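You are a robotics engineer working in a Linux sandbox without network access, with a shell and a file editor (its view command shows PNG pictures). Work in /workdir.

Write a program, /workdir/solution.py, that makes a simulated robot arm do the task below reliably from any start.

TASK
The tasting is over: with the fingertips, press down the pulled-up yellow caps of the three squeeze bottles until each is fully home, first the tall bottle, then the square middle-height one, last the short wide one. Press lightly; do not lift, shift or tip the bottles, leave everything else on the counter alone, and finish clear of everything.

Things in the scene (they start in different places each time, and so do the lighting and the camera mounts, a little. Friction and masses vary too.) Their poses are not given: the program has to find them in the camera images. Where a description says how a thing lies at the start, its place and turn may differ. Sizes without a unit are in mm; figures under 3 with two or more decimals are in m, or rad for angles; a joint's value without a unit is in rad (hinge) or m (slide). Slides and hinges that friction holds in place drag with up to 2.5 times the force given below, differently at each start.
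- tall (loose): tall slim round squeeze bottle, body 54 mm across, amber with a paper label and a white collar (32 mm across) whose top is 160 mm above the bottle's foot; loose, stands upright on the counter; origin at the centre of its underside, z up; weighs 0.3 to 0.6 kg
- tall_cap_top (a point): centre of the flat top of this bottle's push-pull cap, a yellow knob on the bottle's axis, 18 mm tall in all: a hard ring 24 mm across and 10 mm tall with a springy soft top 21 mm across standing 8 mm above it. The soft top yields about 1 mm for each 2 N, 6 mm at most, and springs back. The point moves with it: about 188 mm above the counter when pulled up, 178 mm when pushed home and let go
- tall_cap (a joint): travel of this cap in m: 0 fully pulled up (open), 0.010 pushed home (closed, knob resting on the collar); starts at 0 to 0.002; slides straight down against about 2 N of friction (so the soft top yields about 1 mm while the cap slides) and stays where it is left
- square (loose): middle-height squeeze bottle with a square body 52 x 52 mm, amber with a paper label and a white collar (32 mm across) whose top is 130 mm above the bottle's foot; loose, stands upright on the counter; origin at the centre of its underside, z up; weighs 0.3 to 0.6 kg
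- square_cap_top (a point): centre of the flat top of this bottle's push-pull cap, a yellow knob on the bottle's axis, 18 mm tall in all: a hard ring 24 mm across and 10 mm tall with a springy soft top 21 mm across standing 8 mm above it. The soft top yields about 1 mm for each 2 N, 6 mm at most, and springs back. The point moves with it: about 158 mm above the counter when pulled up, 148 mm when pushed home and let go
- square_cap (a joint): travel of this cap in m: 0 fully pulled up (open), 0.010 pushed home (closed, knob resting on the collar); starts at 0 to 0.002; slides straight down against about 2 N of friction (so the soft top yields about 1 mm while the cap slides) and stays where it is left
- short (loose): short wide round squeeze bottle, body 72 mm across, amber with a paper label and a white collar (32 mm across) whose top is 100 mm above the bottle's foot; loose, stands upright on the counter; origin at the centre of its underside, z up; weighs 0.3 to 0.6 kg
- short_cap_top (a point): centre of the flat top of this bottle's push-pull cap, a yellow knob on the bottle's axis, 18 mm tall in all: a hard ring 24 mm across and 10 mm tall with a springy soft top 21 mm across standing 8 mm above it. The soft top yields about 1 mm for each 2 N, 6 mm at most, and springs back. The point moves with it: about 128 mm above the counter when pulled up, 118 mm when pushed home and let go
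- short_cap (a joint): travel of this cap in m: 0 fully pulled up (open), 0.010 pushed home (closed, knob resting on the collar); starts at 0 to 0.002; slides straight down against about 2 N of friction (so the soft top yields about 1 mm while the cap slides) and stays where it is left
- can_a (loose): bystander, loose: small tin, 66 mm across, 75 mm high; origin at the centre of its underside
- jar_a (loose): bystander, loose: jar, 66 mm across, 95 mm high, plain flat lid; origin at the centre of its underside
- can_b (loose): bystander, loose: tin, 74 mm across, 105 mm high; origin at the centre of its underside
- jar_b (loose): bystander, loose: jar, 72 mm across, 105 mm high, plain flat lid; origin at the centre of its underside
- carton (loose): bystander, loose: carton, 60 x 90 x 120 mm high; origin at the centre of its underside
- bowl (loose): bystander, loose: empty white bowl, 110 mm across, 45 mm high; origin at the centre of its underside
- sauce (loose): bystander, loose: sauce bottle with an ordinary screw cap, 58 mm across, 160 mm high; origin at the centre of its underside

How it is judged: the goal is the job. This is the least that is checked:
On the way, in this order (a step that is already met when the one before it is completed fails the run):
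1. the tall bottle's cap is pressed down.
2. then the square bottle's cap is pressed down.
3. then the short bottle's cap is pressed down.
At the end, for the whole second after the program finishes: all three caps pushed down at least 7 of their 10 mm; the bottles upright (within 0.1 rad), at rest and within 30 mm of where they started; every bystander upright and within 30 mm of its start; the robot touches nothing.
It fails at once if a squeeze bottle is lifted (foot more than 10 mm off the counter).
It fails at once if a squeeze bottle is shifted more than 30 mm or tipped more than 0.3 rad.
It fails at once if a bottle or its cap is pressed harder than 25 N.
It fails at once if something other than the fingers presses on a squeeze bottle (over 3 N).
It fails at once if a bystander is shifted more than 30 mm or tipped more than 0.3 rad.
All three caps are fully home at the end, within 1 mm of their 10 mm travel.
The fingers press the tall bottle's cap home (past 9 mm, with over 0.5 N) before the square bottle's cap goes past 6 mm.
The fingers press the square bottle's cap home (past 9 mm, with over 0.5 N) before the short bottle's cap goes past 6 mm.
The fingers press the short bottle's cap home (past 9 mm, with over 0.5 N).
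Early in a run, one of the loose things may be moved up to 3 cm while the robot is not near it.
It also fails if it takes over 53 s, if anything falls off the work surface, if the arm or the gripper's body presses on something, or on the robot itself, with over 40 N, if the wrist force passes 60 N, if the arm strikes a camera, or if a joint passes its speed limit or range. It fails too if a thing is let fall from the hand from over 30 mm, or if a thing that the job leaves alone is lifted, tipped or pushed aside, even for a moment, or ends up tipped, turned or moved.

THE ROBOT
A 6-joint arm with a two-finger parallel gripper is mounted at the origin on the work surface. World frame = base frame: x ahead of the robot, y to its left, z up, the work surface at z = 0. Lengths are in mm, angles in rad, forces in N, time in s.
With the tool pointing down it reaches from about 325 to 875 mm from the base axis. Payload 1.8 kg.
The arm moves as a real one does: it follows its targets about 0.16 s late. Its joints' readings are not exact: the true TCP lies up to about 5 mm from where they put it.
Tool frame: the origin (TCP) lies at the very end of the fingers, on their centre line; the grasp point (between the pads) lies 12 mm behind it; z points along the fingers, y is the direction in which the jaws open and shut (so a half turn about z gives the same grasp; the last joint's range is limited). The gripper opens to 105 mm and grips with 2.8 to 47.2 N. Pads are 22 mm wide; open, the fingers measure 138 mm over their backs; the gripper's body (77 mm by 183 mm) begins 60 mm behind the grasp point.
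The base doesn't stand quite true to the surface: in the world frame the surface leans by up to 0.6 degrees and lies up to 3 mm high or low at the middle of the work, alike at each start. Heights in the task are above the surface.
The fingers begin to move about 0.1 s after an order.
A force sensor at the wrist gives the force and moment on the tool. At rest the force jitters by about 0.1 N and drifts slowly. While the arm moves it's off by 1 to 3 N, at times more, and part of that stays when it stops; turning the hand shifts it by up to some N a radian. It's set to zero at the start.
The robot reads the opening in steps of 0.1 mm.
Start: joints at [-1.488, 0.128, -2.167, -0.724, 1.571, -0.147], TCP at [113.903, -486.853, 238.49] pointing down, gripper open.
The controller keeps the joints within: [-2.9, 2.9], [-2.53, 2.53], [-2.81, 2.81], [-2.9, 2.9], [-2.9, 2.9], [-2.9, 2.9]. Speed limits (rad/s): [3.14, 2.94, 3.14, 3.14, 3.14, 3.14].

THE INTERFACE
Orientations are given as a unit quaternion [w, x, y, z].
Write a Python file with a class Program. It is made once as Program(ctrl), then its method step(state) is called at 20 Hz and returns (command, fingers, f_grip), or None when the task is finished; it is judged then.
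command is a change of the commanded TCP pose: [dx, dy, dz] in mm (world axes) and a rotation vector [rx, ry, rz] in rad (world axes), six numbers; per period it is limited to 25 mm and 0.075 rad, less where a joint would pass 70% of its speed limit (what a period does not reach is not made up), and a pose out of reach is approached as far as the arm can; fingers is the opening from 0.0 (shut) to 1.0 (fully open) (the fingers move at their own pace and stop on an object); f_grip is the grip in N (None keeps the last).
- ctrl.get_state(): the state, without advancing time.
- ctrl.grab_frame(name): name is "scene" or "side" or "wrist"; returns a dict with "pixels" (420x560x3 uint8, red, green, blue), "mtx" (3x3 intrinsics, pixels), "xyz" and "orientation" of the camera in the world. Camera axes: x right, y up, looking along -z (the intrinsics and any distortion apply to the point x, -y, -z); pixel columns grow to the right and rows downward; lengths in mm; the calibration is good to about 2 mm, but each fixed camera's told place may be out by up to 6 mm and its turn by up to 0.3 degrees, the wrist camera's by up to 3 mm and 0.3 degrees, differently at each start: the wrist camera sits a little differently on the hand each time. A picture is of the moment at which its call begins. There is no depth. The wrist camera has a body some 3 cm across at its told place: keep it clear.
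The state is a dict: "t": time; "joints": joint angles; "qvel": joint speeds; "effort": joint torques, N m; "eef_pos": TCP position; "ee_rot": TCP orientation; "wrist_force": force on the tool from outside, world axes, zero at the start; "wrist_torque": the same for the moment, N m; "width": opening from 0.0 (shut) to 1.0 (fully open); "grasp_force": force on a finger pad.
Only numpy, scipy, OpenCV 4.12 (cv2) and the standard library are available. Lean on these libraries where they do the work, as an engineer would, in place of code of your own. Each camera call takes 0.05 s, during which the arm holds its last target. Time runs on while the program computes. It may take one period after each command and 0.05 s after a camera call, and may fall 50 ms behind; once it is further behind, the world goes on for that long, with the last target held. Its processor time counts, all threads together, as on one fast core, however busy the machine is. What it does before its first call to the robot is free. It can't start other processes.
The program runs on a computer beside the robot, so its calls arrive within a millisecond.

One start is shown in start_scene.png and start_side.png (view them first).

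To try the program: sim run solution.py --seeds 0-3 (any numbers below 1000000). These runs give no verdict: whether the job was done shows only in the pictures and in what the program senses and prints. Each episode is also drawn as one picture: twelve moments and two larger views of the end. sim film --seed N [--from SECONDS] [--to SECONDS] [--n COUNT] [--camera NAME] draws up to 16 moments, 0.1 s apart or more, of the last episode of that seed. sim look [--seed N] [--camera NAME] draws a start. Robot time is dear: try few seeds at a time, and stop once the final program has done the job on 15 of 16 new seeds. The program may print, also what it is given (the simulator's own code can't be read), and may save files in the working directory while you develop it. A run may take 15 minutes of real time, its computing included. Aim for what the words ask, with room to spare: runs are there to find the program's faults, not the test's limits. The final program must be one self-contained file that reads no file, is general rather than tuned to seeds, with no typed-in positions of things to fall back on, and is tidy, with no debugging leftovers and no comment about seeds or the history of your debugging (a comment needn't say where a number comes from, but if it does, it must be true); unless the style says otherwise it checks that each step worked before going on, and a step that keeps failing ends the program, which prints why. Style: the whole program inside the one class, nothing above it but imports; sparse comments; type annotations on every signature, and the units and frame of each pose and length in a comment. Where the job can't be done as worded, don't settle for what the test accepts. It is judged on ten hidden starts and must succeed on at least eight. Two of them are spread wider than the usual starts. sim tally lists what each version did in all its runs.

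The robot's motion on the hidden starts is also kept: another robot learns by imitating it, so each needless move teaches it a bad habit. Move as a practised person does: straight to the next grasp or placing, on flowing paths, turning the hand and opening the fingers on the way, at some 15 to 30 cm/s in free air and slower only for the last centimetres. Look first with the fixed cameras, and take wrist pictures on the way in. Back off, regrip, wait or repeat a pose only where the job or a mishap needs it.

```bash
cd /workdir; ls -la; sim --help; python3 -c "import cv2,scipy;print(cv2.__version__,scipy.__version__)"; nproc
```

View /workdir/start_scene.png

View /workdir/start_side.png

```text
total 652
drwxr-xr-x  3 agent agent   4096 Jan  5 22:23 .
drwxr-xr-x 23 root  root    4096 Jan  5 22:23 ..
drwxr-xr-x  2 agent agent   4096 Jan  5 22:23 pics
-rw-r--r--  1 agent agent 313654 Jan  1  1970 start_scene.png
-rw-r--r--  1 agent agent 339001 Jan  1  1970 start_side.png
usage: sim [-h] {run,look,film,tally} ...

positional arguments:
  {run,look,film,tally}

options:
  -h, --help            show this help message and exit
4.12.0 1.16.1
4
```

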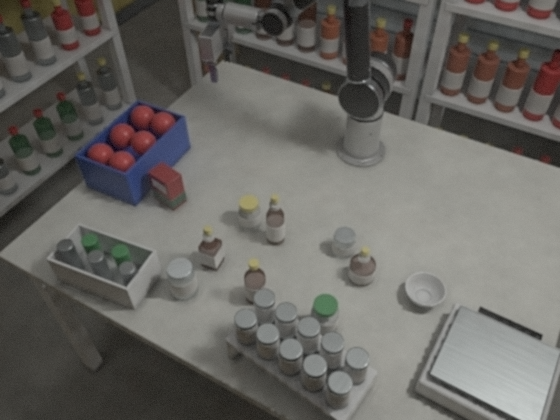

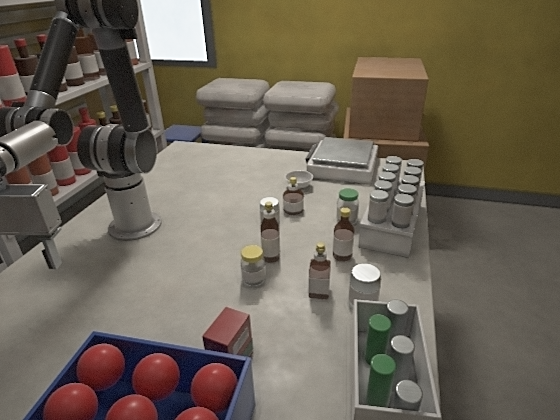

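```bash
cd /workdir; for c in run look film tally; do sim $c --help; done
mkdir -p d; cat > probe.py <<'E'
import pickle,time,numpy as np,os
class Program:
    def __init__(s,c):
        s.c=c
    def step(s,st):
        f={n:s.c.grab_frame(n) for n in("scene","side","wrist")}
        k=int(f['scene']['pixels'].astype(np.int64).sum())
        print(k,st)
        for n in f: print(n,{a:b for a,b in f[n].items() if a!='pixels'})
        pickle.dump((st,f),open(f'/workdir/d/s_{k}.pkl','wb'))
        return None
E
sim run probe.py --seeds 0-1; ls d pics
```

```text
usage: sim run [-h] [--seeds SEEDS] [--film] program

positional arguments:
  program

options:
  -h, --help     show this help message and exit
  --seeds SEEDS
  --film
usage: sim look [-h] [--seed SEED] [--camera CAMERA]

options:
  -h, --help       show this help message and exit
  --seed SEED
  --camera CAMERA
usage: sim film [-h] [--seed SEED] [--from START] [--to STOP] [--n N]
                [--camera CAMERA]

options:
  -h, --help       show this help message and exit
  --seed SEED
  --from START
  --to STOP
  --n N
  --camera CAMERA
usage: sim tally [-h] [program]

positional arguments:
  program

options:
  -h, --help  show this help message and exit
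seed 0: ran (1.45 s)
  peaks (forces smoothed over 0.04 s; joint_speed as a share of its limit): {'wrist_N': 0.01, 'joint_speed': 0.0}
  printed:
    72243080 {'t': 0.0, 'joints': array([-1.48770808,  0.12879353, -2.16787927, -0.72373736,  1.57079995,
           -0.14671994]), 'qvel': array([ 0.00075594, -0.00052147, -0.00142943, -0.00038517, -0.00105769,
            0.00042529]), 'effort': array([ 1.50676768e-02, -1.64975912e+01,  1.92393052e+01, -3.29612850e+00,
           -1.22863210e-03,  3.51310377e-03]), 'eef_pos': array([ 113.85179349, -486.28673931,  237.59427858]), 'ee_rot': array([-7.81204764e-04,  7.83514311e-01, -6.21372819e-01, -7.30527283e-04]), 'wrist_force': array([0., 0., 0.]), 'wrist_torque': array([-5.13820100e-05, -7.22961296e-04,  4.37326807e-04]), 'grasp_force': 0.0, 'width': 1.0000379650721336}
    scene {'mtx': array([[535.72325689,   0.        , 282.64394358],
           [  0.        , 535.72325689, 218.37206365],
           [  0.        ,   0.        ,   1.        ]]), 'xyz': array([1362.90675103,  487.28825959, 1269.62014417]), 'orientation': array([0.45427522, 0.17610887, 0.29942851, 0.82034277])}
    side {'mtx': array([[401.39047628,   0.        , 283.14636755],
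           [  0.        , 401.39047628, 210.71647241],
           [  0.        ,   0.        ,   1.        ]]), 'xyz': array([ 777.30716865, -987.23625602,  692.58122522]), 'orientation': array([0.85748246, 0.49854244, 0.06089158, 0.11167577])}
    wrist {'mtx': array([[376.66929019,   0.        , 277.00526259],
           [  0.        , 376.66929019, 204.79421792],
           [  0.        ,   0.        ,   1.        ]]), 'xyz': array([ 113.06075897, -560.16435619,  391.69825371]), 'orientation': array([-0.11375194,  0.01522337, -0.13352436,  0.98437797])}
seed 1: ran (1.45 s)
  peaks (forces smoothed over 0.04 s; joint_speed as a share of its limit): {'wrist_N': 0.01, 'joint_speed': 0.0}
  printed:
    73353469 {'t': 0.0, 'joints': array([-1.48769877,  0.12880207, -2.16789225, -0.72374663,  1.57080258,
           -0.14669531]), 'qvel': array([-5.31877296e-05,  4.89118527e-05, -1.25685252e-03,  5.31013474e-05,
            1.19385695e-03,  1.44622162e-03]), 'effort': array([ 1.69793724e-02, -1.65091513e+01,  1.92436684e+01, -3.29481931e+00,
            8.51294316e-03,  8.19623513e-03]), 'eef_pos': array([ 113.85656376, -486.28173551,  237.58618754]), 'ee_rot': array([-7.86559162e-04,  7.83509546e-01, -6.21378817e-01, -7.33772874e-04]), 'wrist_force': array([0., 0., 0.]), 'wrist_torque': array([0.00837953, 0.00558603, 0.0031575 ]), 'grasp_force': 0.0, 'width': 1.0000379650721336}
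    scene {'mtx': array([[535.72325689,   0.        , 282.64394358],
           [  0.        , 535.72325689, 218.37206365],
           [  0.        ,   0.        ,   1.        ]]), 'xyz': array([1365.53158566,  466.1887595 , 1231.0600412 ]), 'orientation': array([0.46480519, 0.18067075, 0.29946813, 0.8134083 ])}
    side {'mtx': array([[401.39047628,   0.        , 283.14636755],
           [  0.        , 401.39047628, 210.71647241],
           [  0.        ,   0.        ,   1.        ]]), 'xyz': array([ 776.93731422, -973.02562522,  707.11791116]), 'orientation': array([0.86289478, 0.49119172, 0.07007286, 0.096089  ])}
    wrist {'mtx': array([[376.66929019,   0.        , 277.00526259],
           [  0.        , 376.66929019, 204.79421792],
           [  0.        ,   0.        ,   1.        ]]), 'xyz': array([ 113.05984477, -560.16445569,  391.69730086]), 'orientation': array([-0.11375194,  0.01522337, -0.13352436,  0.98437797])}
2 run
d:
s_72243080.pkl
s_73353469.pkl

pics:
```

```bash
cd /workdir; sed -i '/for n in f: print/d; s/print(k,st)/print(k)/' probe.py; sim run probe.py --seeds 2-11 | grep -v peaks | tr '\n' ' '; sim look --seed 0 --camera wrist; ls . pics d
cat > m.py <<'E'
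import pickle,glob,cv2,numpy as np,os
fs=sorted(glob.glob('d/s_*.pkl'))
for n in('scene','side'):
    im=[pickle.load(open(f,'rb'))[1][n]['pixels'][...,::-1] for f in fs]
    cv2.imwrite(f'pics/m_{n}.png',np.vstack([np.hstack(im[i:i+3]) for i in range(0,12,3)]))
cv2.imwrite('pics/w.png',pickle.load(open(fs[0],'rb'))[1]['wrist']['pixels'][...,::-1])
E
python3 m.py
```

View /workdir/pics/m_scene.png

View /workdir/pics/m_side.png

View /workdir/pics/w.png

```text
seed 2: ran (1.45 s)   printed:     70306403 seed 3: ran (1.45 s)   printed:     75016154 seed 4: ran (1.45 s)   printed:     66807869 seed 5: ran (1.45 s)   printed:     68531019 seed 6: ran (1.45 s)   printed:     69909822 seed 7: ran (1.45 s)   printed:     69579671 seed 8: ran (1.45 s)   printed:     71653231 seed 9: ran (1.45 s)   printed:     79354910 seed 10: ran (1.45 s)   printed:     76122975 seed 11: ran (1.45 s)   printed:     71219258 10 run picture: /workdir/pics/look_1.png
.:
d
pics
probe.py
start_scene.png
start_side.png

d:
s_66807869.pkl
s_68531019.pkl
s_69579671.pkl
s_69909822.pkl
s_70306403.pkl
s_71219258.pkl
s_71653231.pkl
s_72243080.pkl
s_73353469.pkl
s_75016154.pkl
s_76122975.pkl
s_79354910.pkl

pics:
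look_1.png
```

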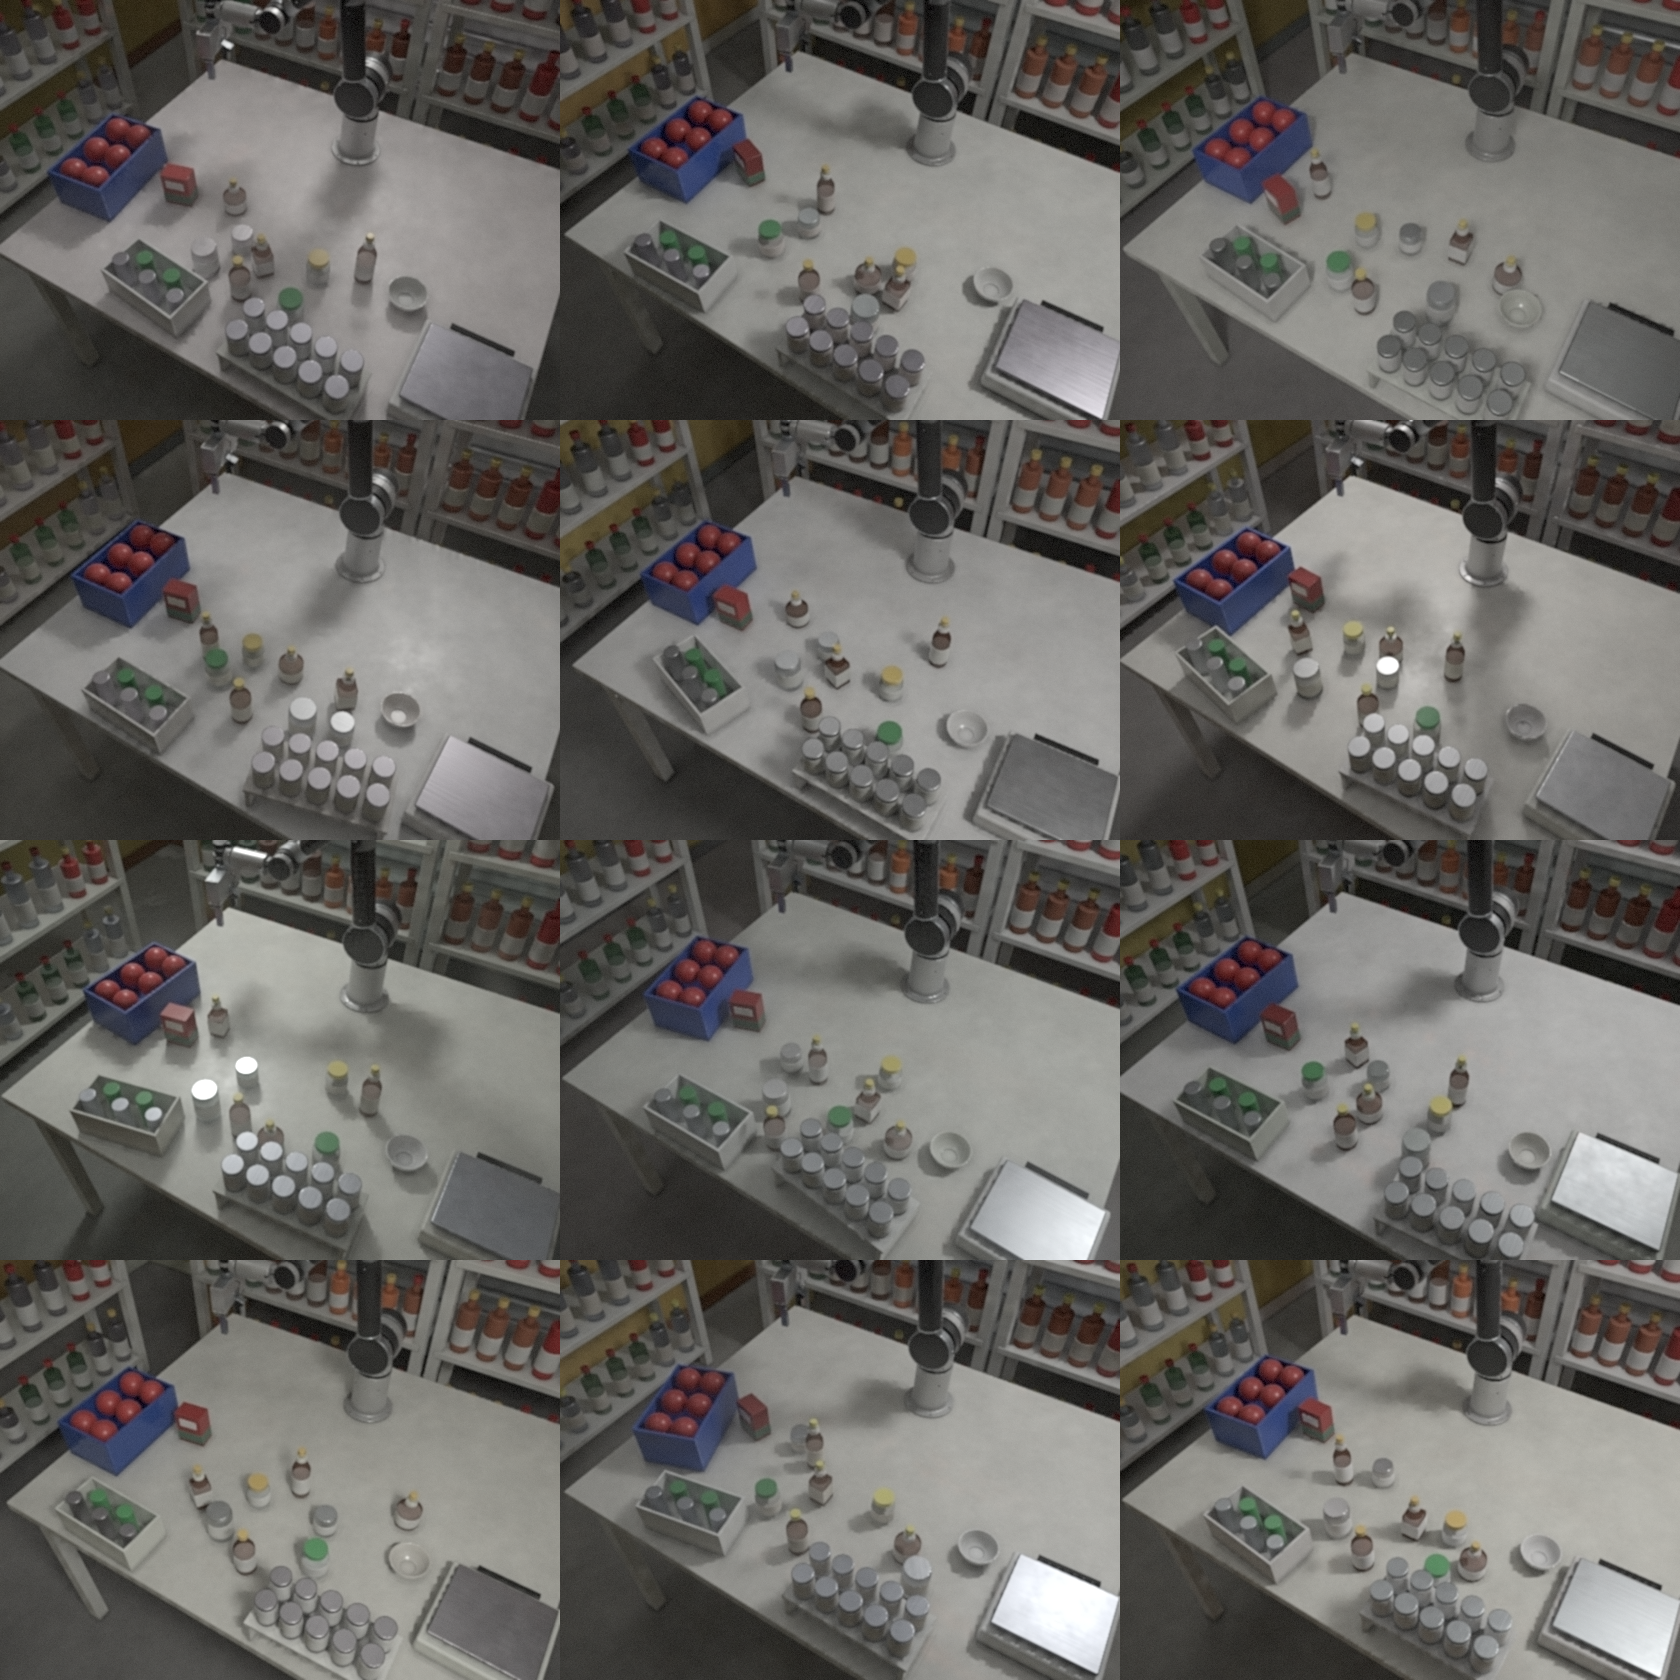

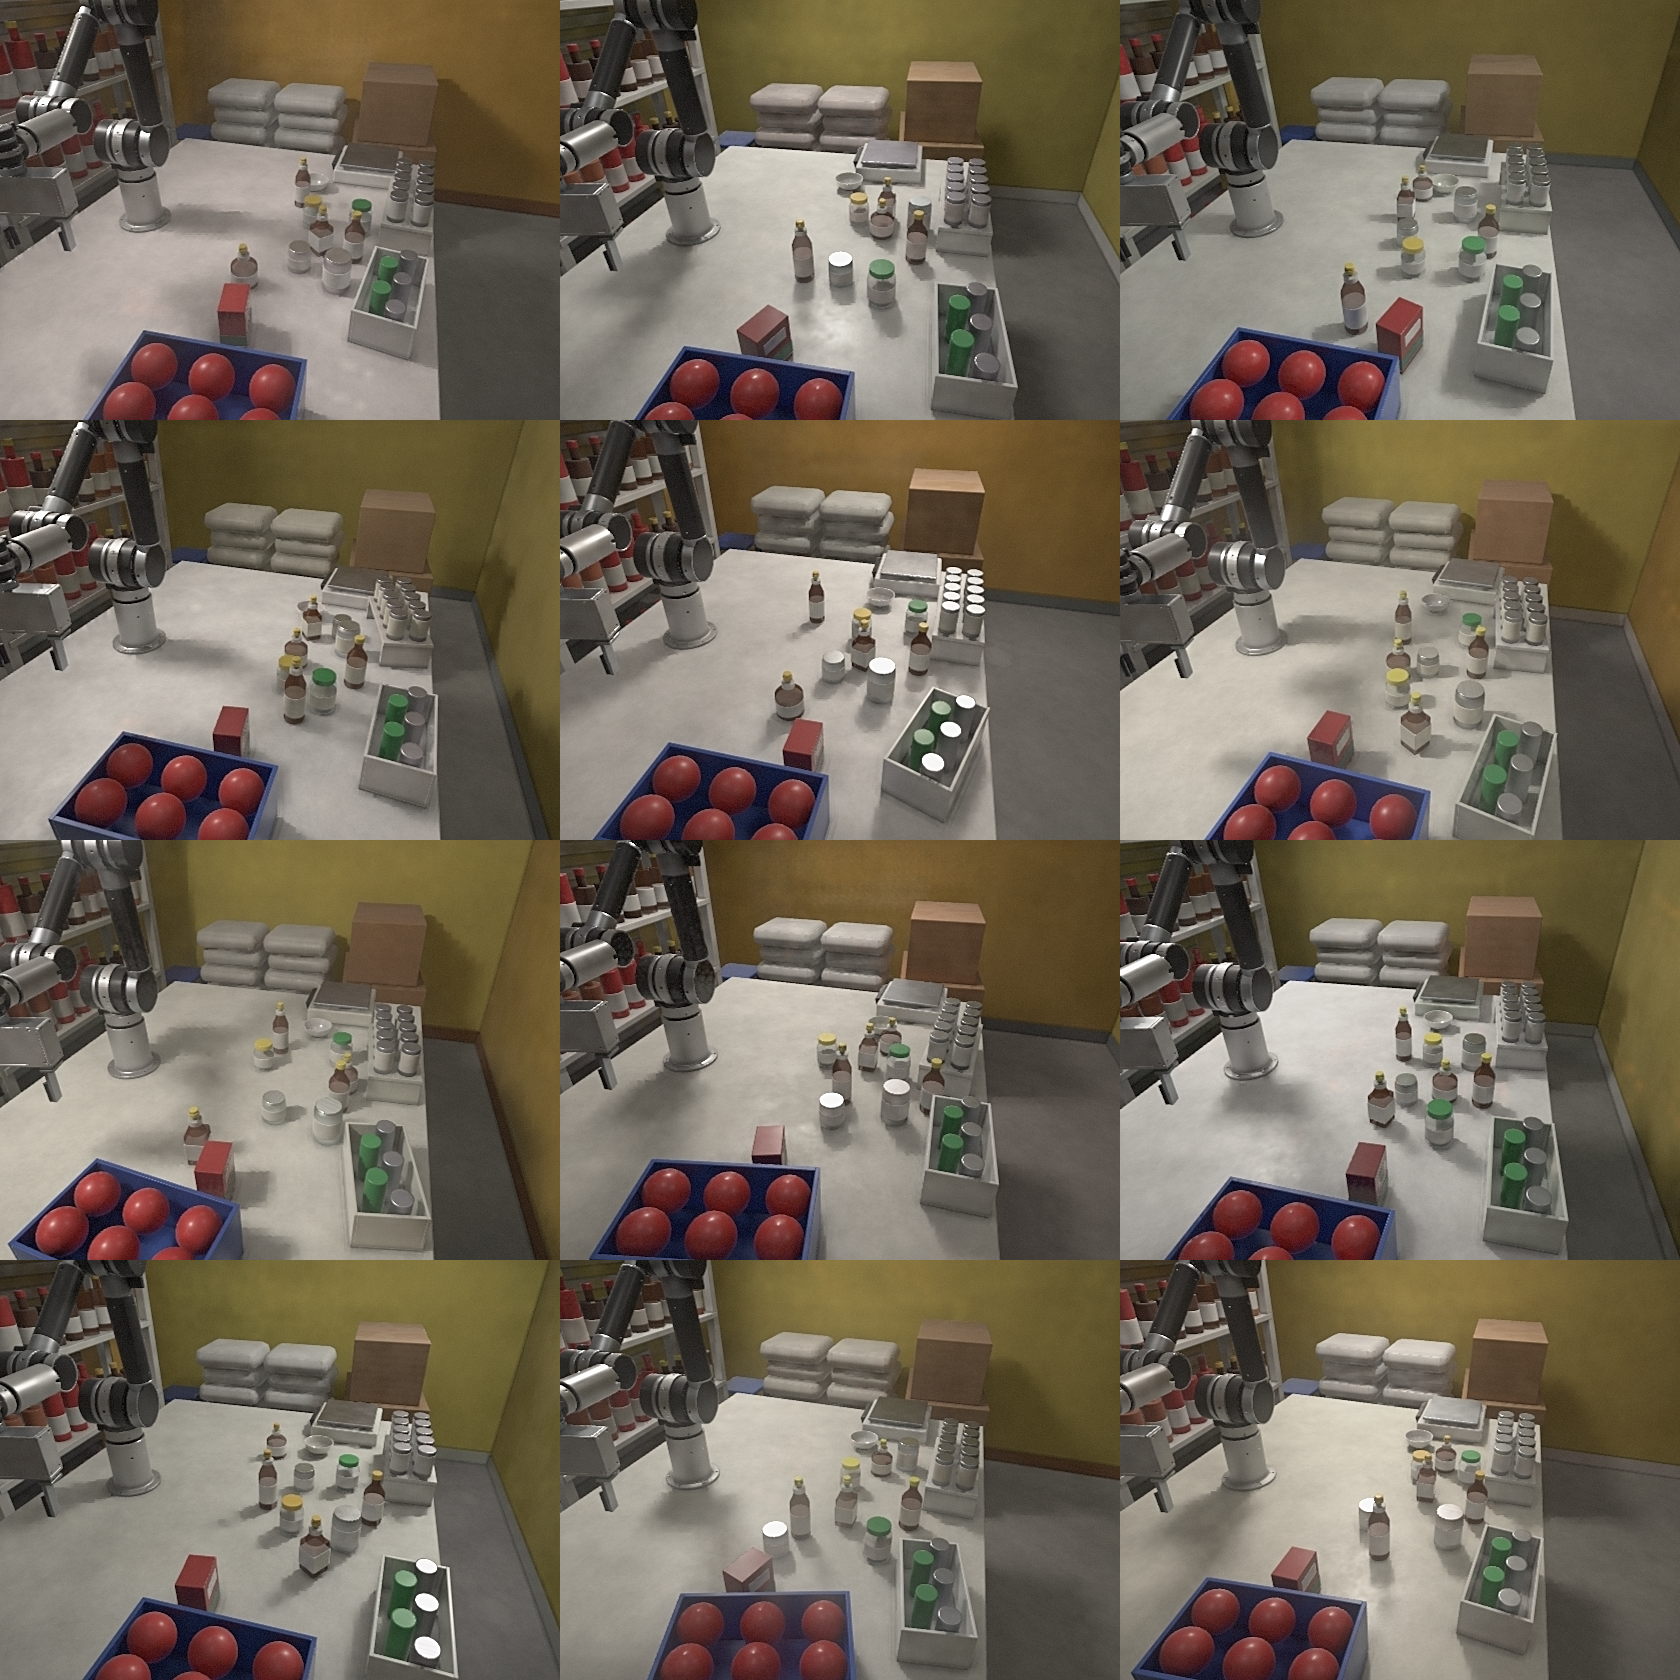

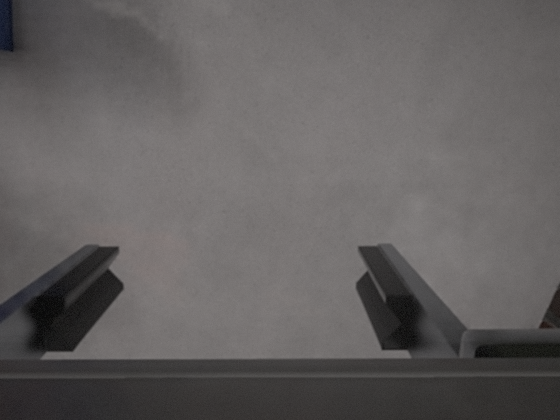

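```bash
cd /workdir; cat > m2.py <<'E'
import pickle,glob,cv2,numpy as np,os
from scipy.spatial.transform import Rotation as R
fs=sorted(glob.glob('d/s_*.pkl'))
rows=[]
for i in (1,4,6,11):
    st,f=pickle.load(open(fs[i],'rb'))
    a=f['scene']['pixels'][150:310,190:400,::-1]; b=f['side']['pixels'][150:310,180:390,::-1]
    rows.append(cv2.resize(np.hstack([a,b]),None,fx=4,fy=4,interpolation=cv2.INTER_CUBIC))
cv2.imwrite('pics/z.png',np.vstack(rows[:2]));cv2.imwrite('pics/z2.png',np.vstack(rows[2:]))
Rt=R.from_quat(st['ee_rot'],scalar_first=True);Rc=R.from_quat(f['wrist']['orientation'],scalar_first=True)
np.set_printoptions(precision=3,suppress=True)
print(Rt.as_matrix());print(Rt.inv().apply(f['wrist']['xyz']-st['eef_pos']));print((Rt.inv()*Rc).as_matrix()); print(f['wrist'].keys())
E
python3 m2.py
```

View /workdir/pics/z.png

View /workdir/pics/z2.png

```text
[[ 0.228 -0.974 -0.   ]
 [-0.974 -0.228  0.002]
 [-0.002 -0.    -1.   ]]
[  71.432   17.562 -154.261]
[[ 0.     0.964  0.264]
 [ 1.    -0.     0.   ]
 [ 0.     0.264 -0.964]]
dict_keys(['pixels', 'mtx', 'xyz', 'orientation'])
```

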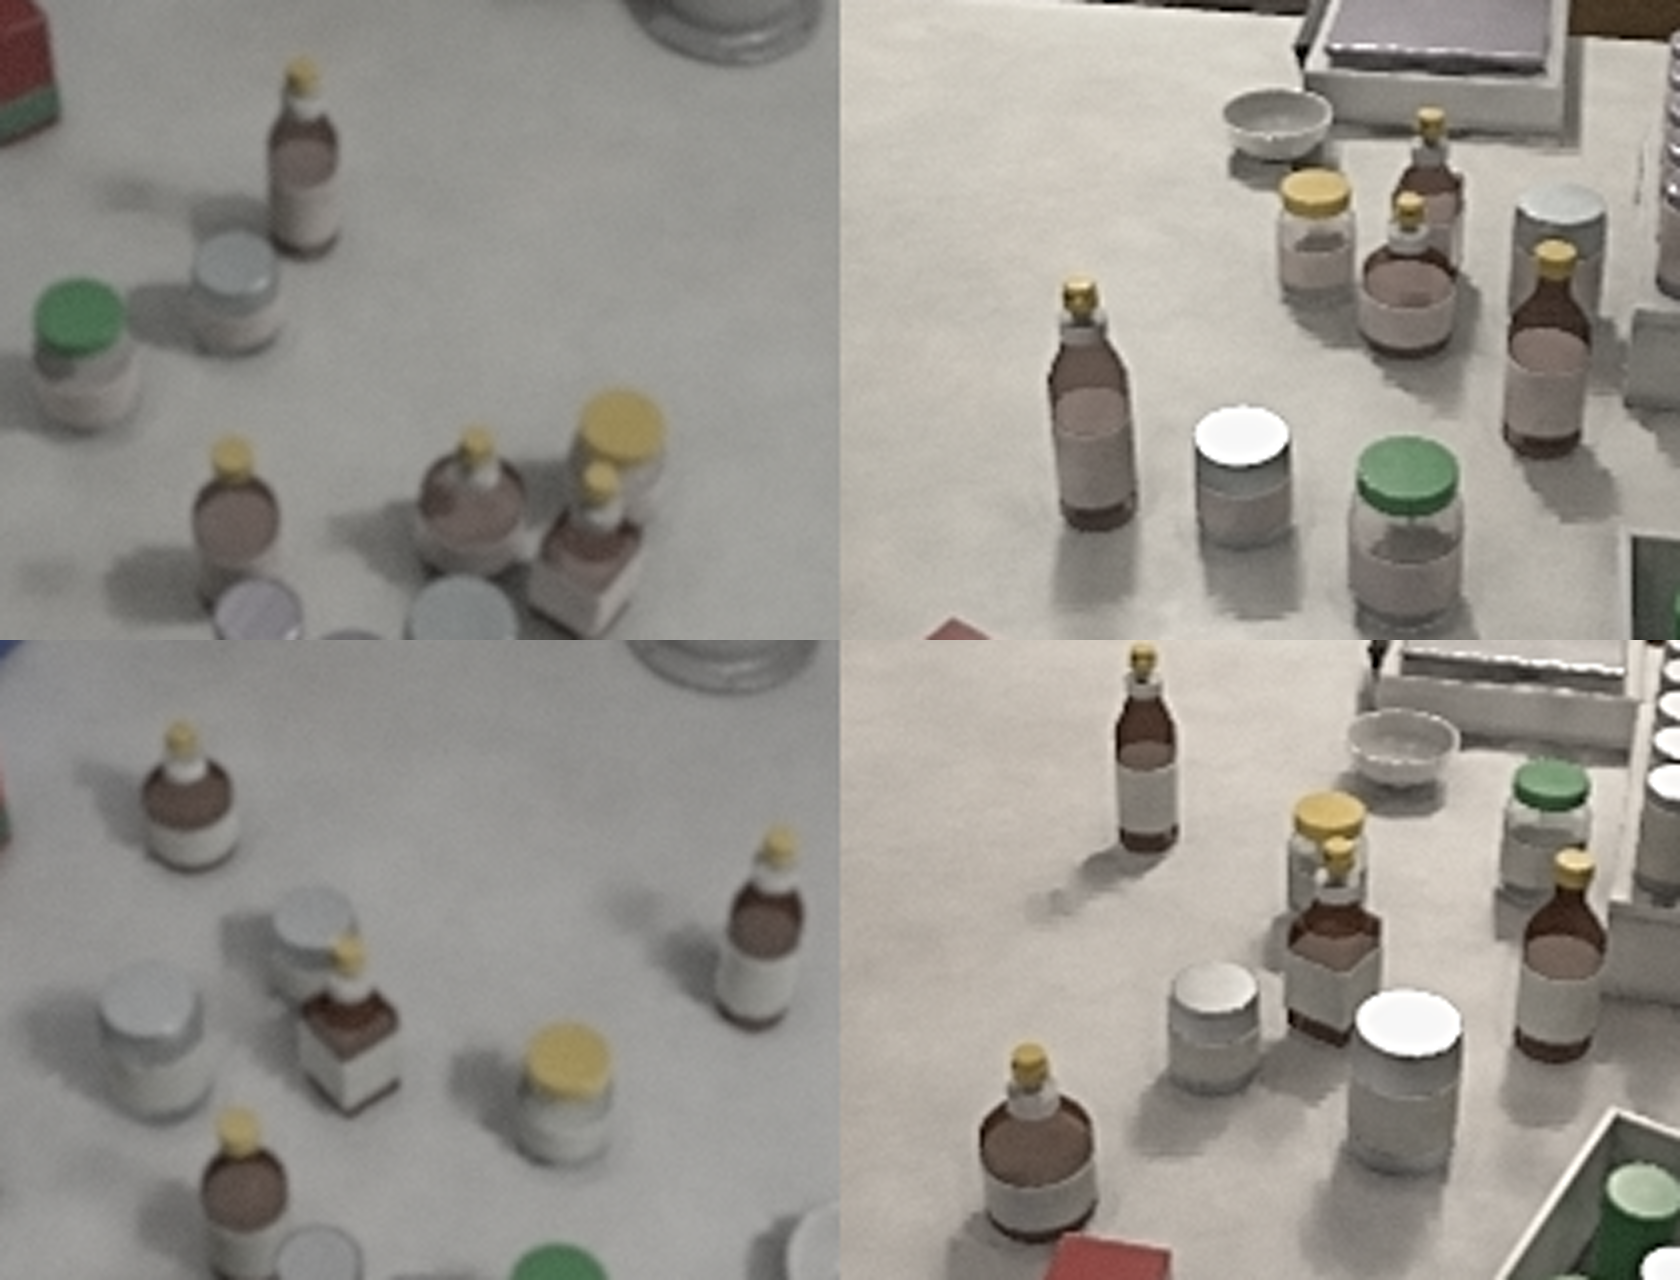

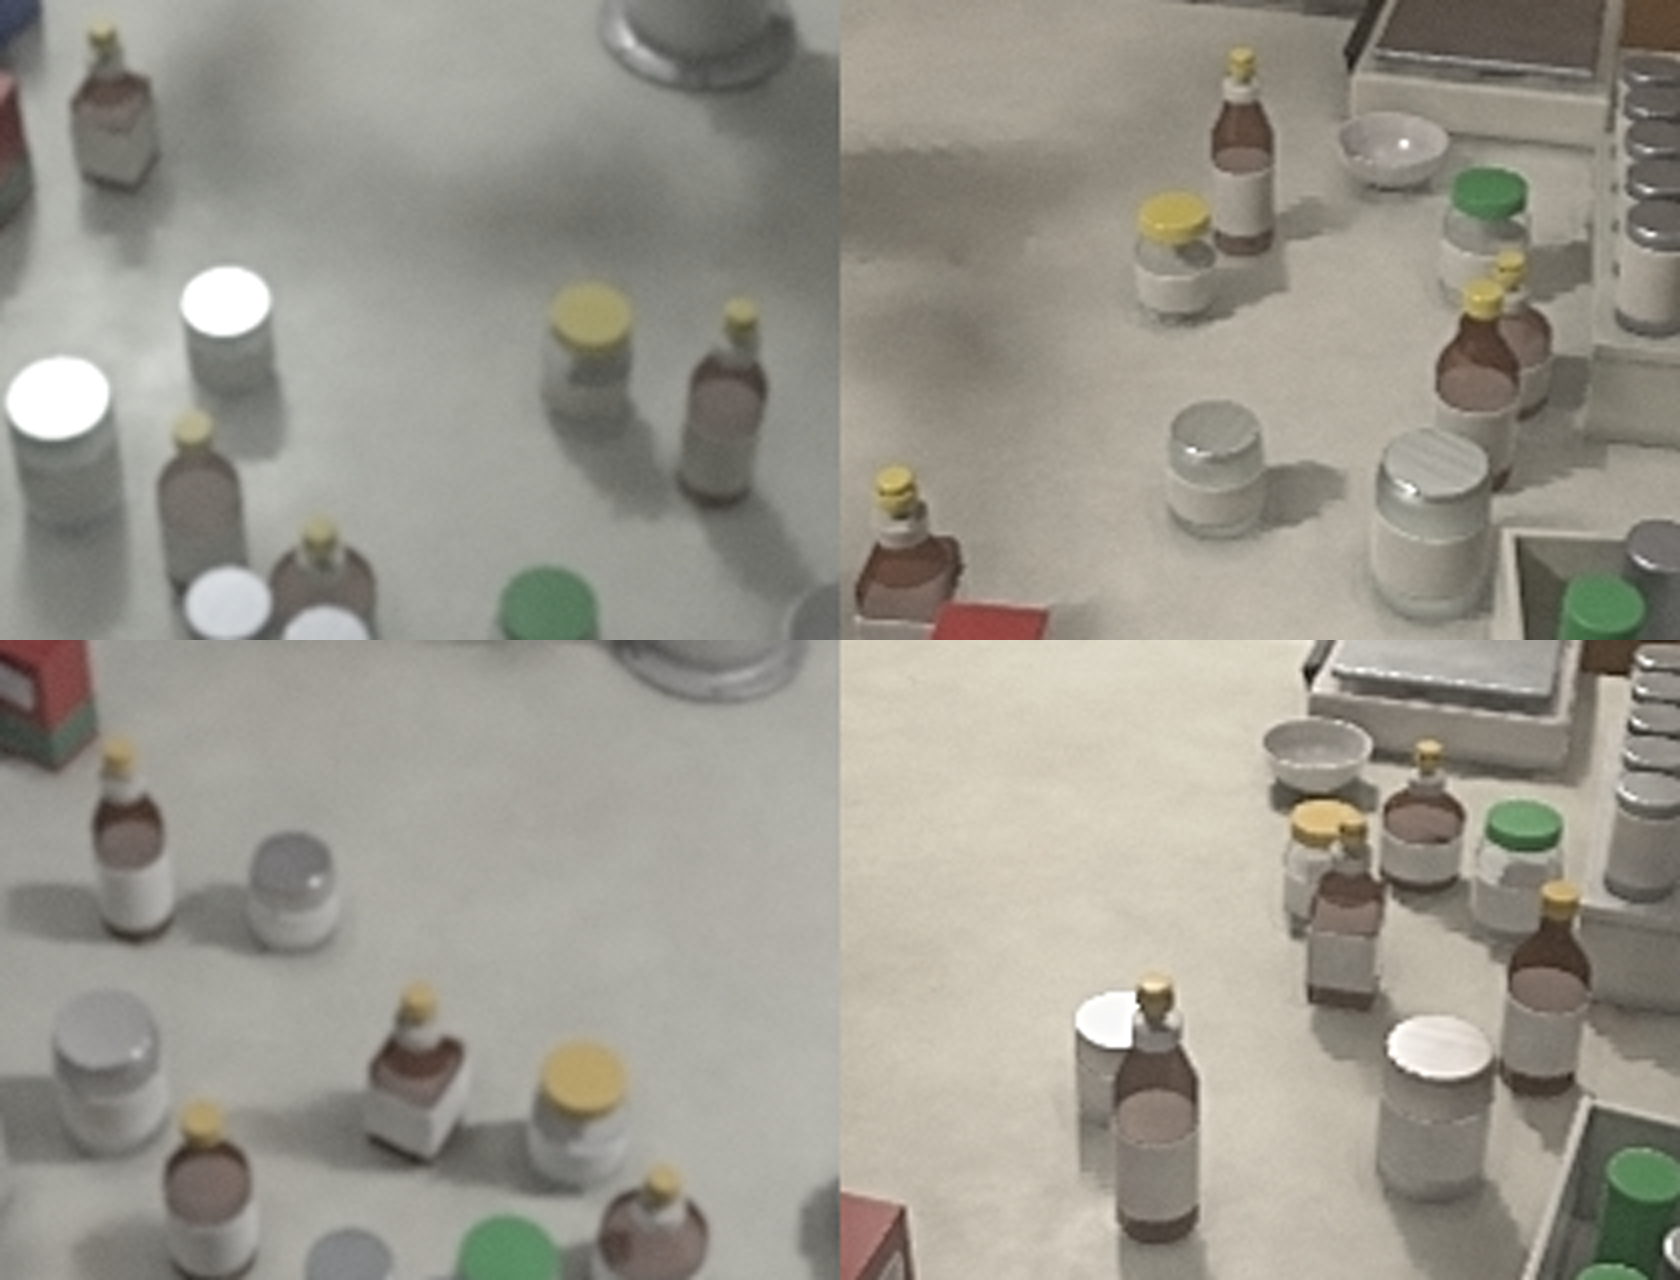

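```bash
cd /workdir; cat > t1.py <<'E'
import pickle,glob,cv2,numpy as np
from scipy.spatial.transform import Rotation as R
np.set_printoptions(precision=2,suppress=True,linewidth=200)
fs=sorted(glob.glob('d/s_*.pkl'))
def prep(f):
    im=f['pixels'].astype(np.float32); g=np.median(im[140:320:4,160:420:4].reshape(-1,3),0); im/=g
    r,gr,b=cv2.split(im)
    f['y']=(np.minimum(r,gr)-b)/(np.maximum(r,gr)+.15)
    f['a']=(r-gr)/(r+.1); f['l']=gr
    f['P']=f['mtx']@np.diag([1,-1,-1])@R.from_quat(f['orientation'],scalar_first=True).as_matrix().T
def proj(f,p):
    q=(p-f['xyz'])@f['P'].T; return q[...,:2]/q[...,2:]
ims=[]
for fn in fs:
    st,F=pickle.load(open(fn,'rb')); S=[]
    for n in('scene','side'):
        f=F[n];prep(f)
        k,l,s,c=cv2.connectedComponentsWithStats((f['y']>.18).astype(np.uint8))
        o=[]
        for i in range(1,k):
            d=np.linalg.solve(f['P'],[*c[i],1]); t=(150-f['xyz'][2])/d[2]; p=f['xyz']+t*d
            if t>0 and 250<np.hypot(*p[:2])<900 and p[0]>100 and s[i,4]>5: o.append((d/np.linalg.norm(d),2*np.sqrt(s[i,4]/np.pi)*t/f['mtx'][0,0]))
        S.append(o); ims.append(np.clip(f['y'][130:320,170:430]*500,0,255))
        print(n,np.array([x[1] for x in o]))
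    for a in S[0]:
        for b in S[1]:
            A=[np.eye(3)-np.outer(x[0],x[0]) for x in(a,b)]; o=[F['scene']['xyz'],F['side']['xyz']]
            p=np.linalg.solve(A[0]+A[1],A[0]@o[0]+A[1]@o[1]); e=np.linalg.norm(A[0]@(p-o[0]))*2
            if e<16 and 100<p[2]<200:
                s=''
                for n in('scene','side'):
                    uv=np.rint(proj(F[n],p-np.outer([20,26,32,45,55],[0,0,1]))).astype(int); s+=str(F[n]['a'][uv[:,1],uv[:,0]])
                print('   ',p.round(),round(e,1),round(a[1]),round(b[1]),s)
cv2.imwrite('pics/y.png',np.vstack([np.hstack(ims[i:i+6]) for i in range(0,24,6)]))
E
python3 t1.py
```

View /workdir/pics/y.png

```text
scene [ 7.99 14.01]
side [18.23 47.75 26.25 17.68]
    [711. -18. 153.] 1.9 14 26 [0.08 0.09 0.1  0.06 0.05][0.12 0.13 0.13 0.15 0.15]
scene [13.78 52.53 14.7  20.62]
side [14.06 15.   10.99 37.5  16.11 22.33 19.36]
    [ 437. -156.  175.] 2.6 14 19 [0.02 0.01 0.01 0.05 0.1 ][0.04 0.03 0.04 0.09 0.1 ]
    [612. 103. 118.] 3.4 15 16 [0.03 0.04 0.02 0.03 0.05][0.   0.   0.02 0.07 0.09]
    [730.  -9. 150.] 2.5 21 22 [0.09 0.1  0.11 0.08 0.09][0.15 0.18 0.15 0.16 0.08]
scene [12.7  44.39 15.56 15.21 20.78]
side [13.59 17.15 22.97 45.   24.37]
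    [ 473. -362.  171.] 2.6 13 24 [0.02 0.01 0.01 0.07 0.15][0.09 0.01 0.04 0.11 0.15]
    [479. 129. 145.] 0.3 16 17 [0.03 0.01 0.01 0.04 0.12][0.01 0.01 0.02 0.16 0.17]
    [505. 282. 117.] 0.4 15 14 [0.04 0.02 0.01 0.02 0.05][0.02 0.   0.02 0.11 0.08]
    [754. -15. 150.] 1.4 21 23 [0.06 0.08 0.1  0.07 0.08][0.08 0.09 0.09 0.11 0.12]
scene [13.89 42.63 20.11]
side [10.79 20.73 20.32 28.34 47.2 ]
    [729. -16. 149.] 3.2 20 28 [0.07 0.08 0.1  0.09 0.08][0.22 0.21 0.25 0.25 0.13]
scene [ 9.99 14.89 13.93 46.63 20.46]
side [19.69 18.   45.64 21.83 19.22]
    [ 452. -247.  108.] 1.4 10 19 [0.02 0.01 0.01 0.04 0.1 ][0.07 0.01 0.02 0.04 0.11]
    [381. 208. 173.] 2.1 15 18 [0.04 0.01 0.01 0.04 0.18][0.1  0.01 0.02 0.17 0.19]
    [757.   8. 140.] 5.2 20 22 [0.12 0.15 0.13 0.11 0.12][0.23 0.21 0.21 0.25 0.1 ]
scene [15.06 43.35  8.28  9.84 20.39]
side [17.49 27.11 18.69 48.6  21.67]
    [ 619. -311.  147.] 0.7 15 22 [ 0.01 -0.    0.    0.06  0.18][ 0.02  0.   -0.    0.08  0.13]
    [505. -59. 119.] 1.8 8 19 [0.01 0.01 0.02 0.07 0.09][ 0.01 -0.    0.01  0.08  0.1 ]
    [467. 129. 181.] 4.3 10 17 [0.02 0.01 0.02 0.05 0.13][-0.    0.    0.02  0.12  0.14]
    [726.  11. 152.] 2.3 20 27 [0.05 0.08 0.09 0.09 0.09][0.13 0.15 0.15 0.18 0.11]
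scene [41.13 13.28]
side [17.78 42.05 35.2  21.58]
    [457. 216. 171.] 4.4 13 18 [0.03 0.02 0.01 0.03 0.09][-0.01  0.01  0.04  0.14  0.15]
scene [11.98 45.86 15.25 21.38 13.19]
side [16.21 19.67 37.43 18.45 29.45]
    [541. -89. 175.] 9.0 12 18 [0.01 0.01 0.02 0.07 0.07][ 0.05  0.01 -0.    0.09  0.11]
    [576. 103. 147.] 9.6 15 20 [0.01 0.01 0.01 0.04 0.09][-0.01 -0.01  0.01  0.13  0.16]
    [787. -61. 150.] 8.4 21 29 [0.06 0.07 0.06 0.06 0.06][0.14 0.18 0.15 0.18 0.16]
    [629. 227. 117.] 7.9 13 16 [0.02 0.01 0.01 0.03 0.05][ 0.01 -0.    0.01  0.19  0.06]
scene [17.91 16.22 18.15 50.29 22.06]
side [23.76 45.1  29.76 23.46 22.67]
    [ 506. -172.  136.] 1.2 18 23 [ 0.   -0.02 -0.01  0.05  0.18][0.01 0.   0.03 0.25 0.23]
    [488. 152. 170.] 0.3 16 24 [0.02 0.01 0.01 0.04 0.12][-0.01 -0.01  0.02  0.17  0.19]
    [653. -35. 107.] 0.7 18 23 [0.01 0.   0.   0.03 0.07][-0.   -0.01  0.    0.11  0.13]
    [762. -39. 142.] 0.1 22 30 [0.07 0.1  0.12 0.1  0.11][0.18 0.22 0.22 0.23 0.14]
scene [13.29 12.9  44.11 13.43 19.58]
side [15.97 20.16 24.58 44.24 20.82]
    [465. -12. 171.] 4.3 13 20 [ 0.03 -0.01 -0.01  0.04  0.13][0.   0.   0.03 0.13 0.14]
    [ 648. -241.  142.] 0.8 13 21 [ 0.03  0.01 -0.    0.03  0.12][0.05 0.01 0.01 0.14 0.15]
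    [403. 307. 114.] 4.5 13 16 [ 0.02 -0.   -0.01  0.02  0.07][ 0.   -0.    0.02  0.13  0.08]
    [769.  -8. 144.] 3.4 20 25 [0.1  0.11 0.12 0.07 0.07][0.19 0.18 0.19 0.2  0.07]
scene [14.87 14.88 46.8  20.92 14.07]
side [16.2  41.21 13.07 27.17 13.92]
    [ 455. -163.  175.] 7.7 15 14 [0.   0.   0.   0.03 0.06][-0.02 -0.01 -0.01  0.05  0.05]
    [561. -73. 149.] 7.4 15 13 [0.02 0.01 0.01 0.02 0.04][-0.   -0.02 -0.01  0.04  0.06]
    [737. -29. 152.] 5.8 21 27 [0.02 0.04 0.06 0.08 0.08][0.1  0.1  0.1  0.11 0.09]
    [602. 232. 120.] 7.1 14 16 [ 0.01  0.   -0.01  0.    0.03][0.02 0.   0.03 0.07 0.08]
scene [ 9.8  10.65 44.5  18.25  8.27]
side [10.89 12.87 25.52 16.47 17.46]
    [749.  -1. 145.] 3.0 18 17 [0.11 0.14 0.13 0.08 0.09][0.13 0.12 0.14 0.16 0.08]
    [615. 258. 114.] 8.9 8 11 [0.05 0.04 0.02 0.03 0.07][0.01 0.03 0.05 0.12 0.09]
[ WARN:0@1.211] global loadsave.cpp:1063 imwrite_ Unsupported depth image for selected encoder is fallbacked to CV_8U.
```

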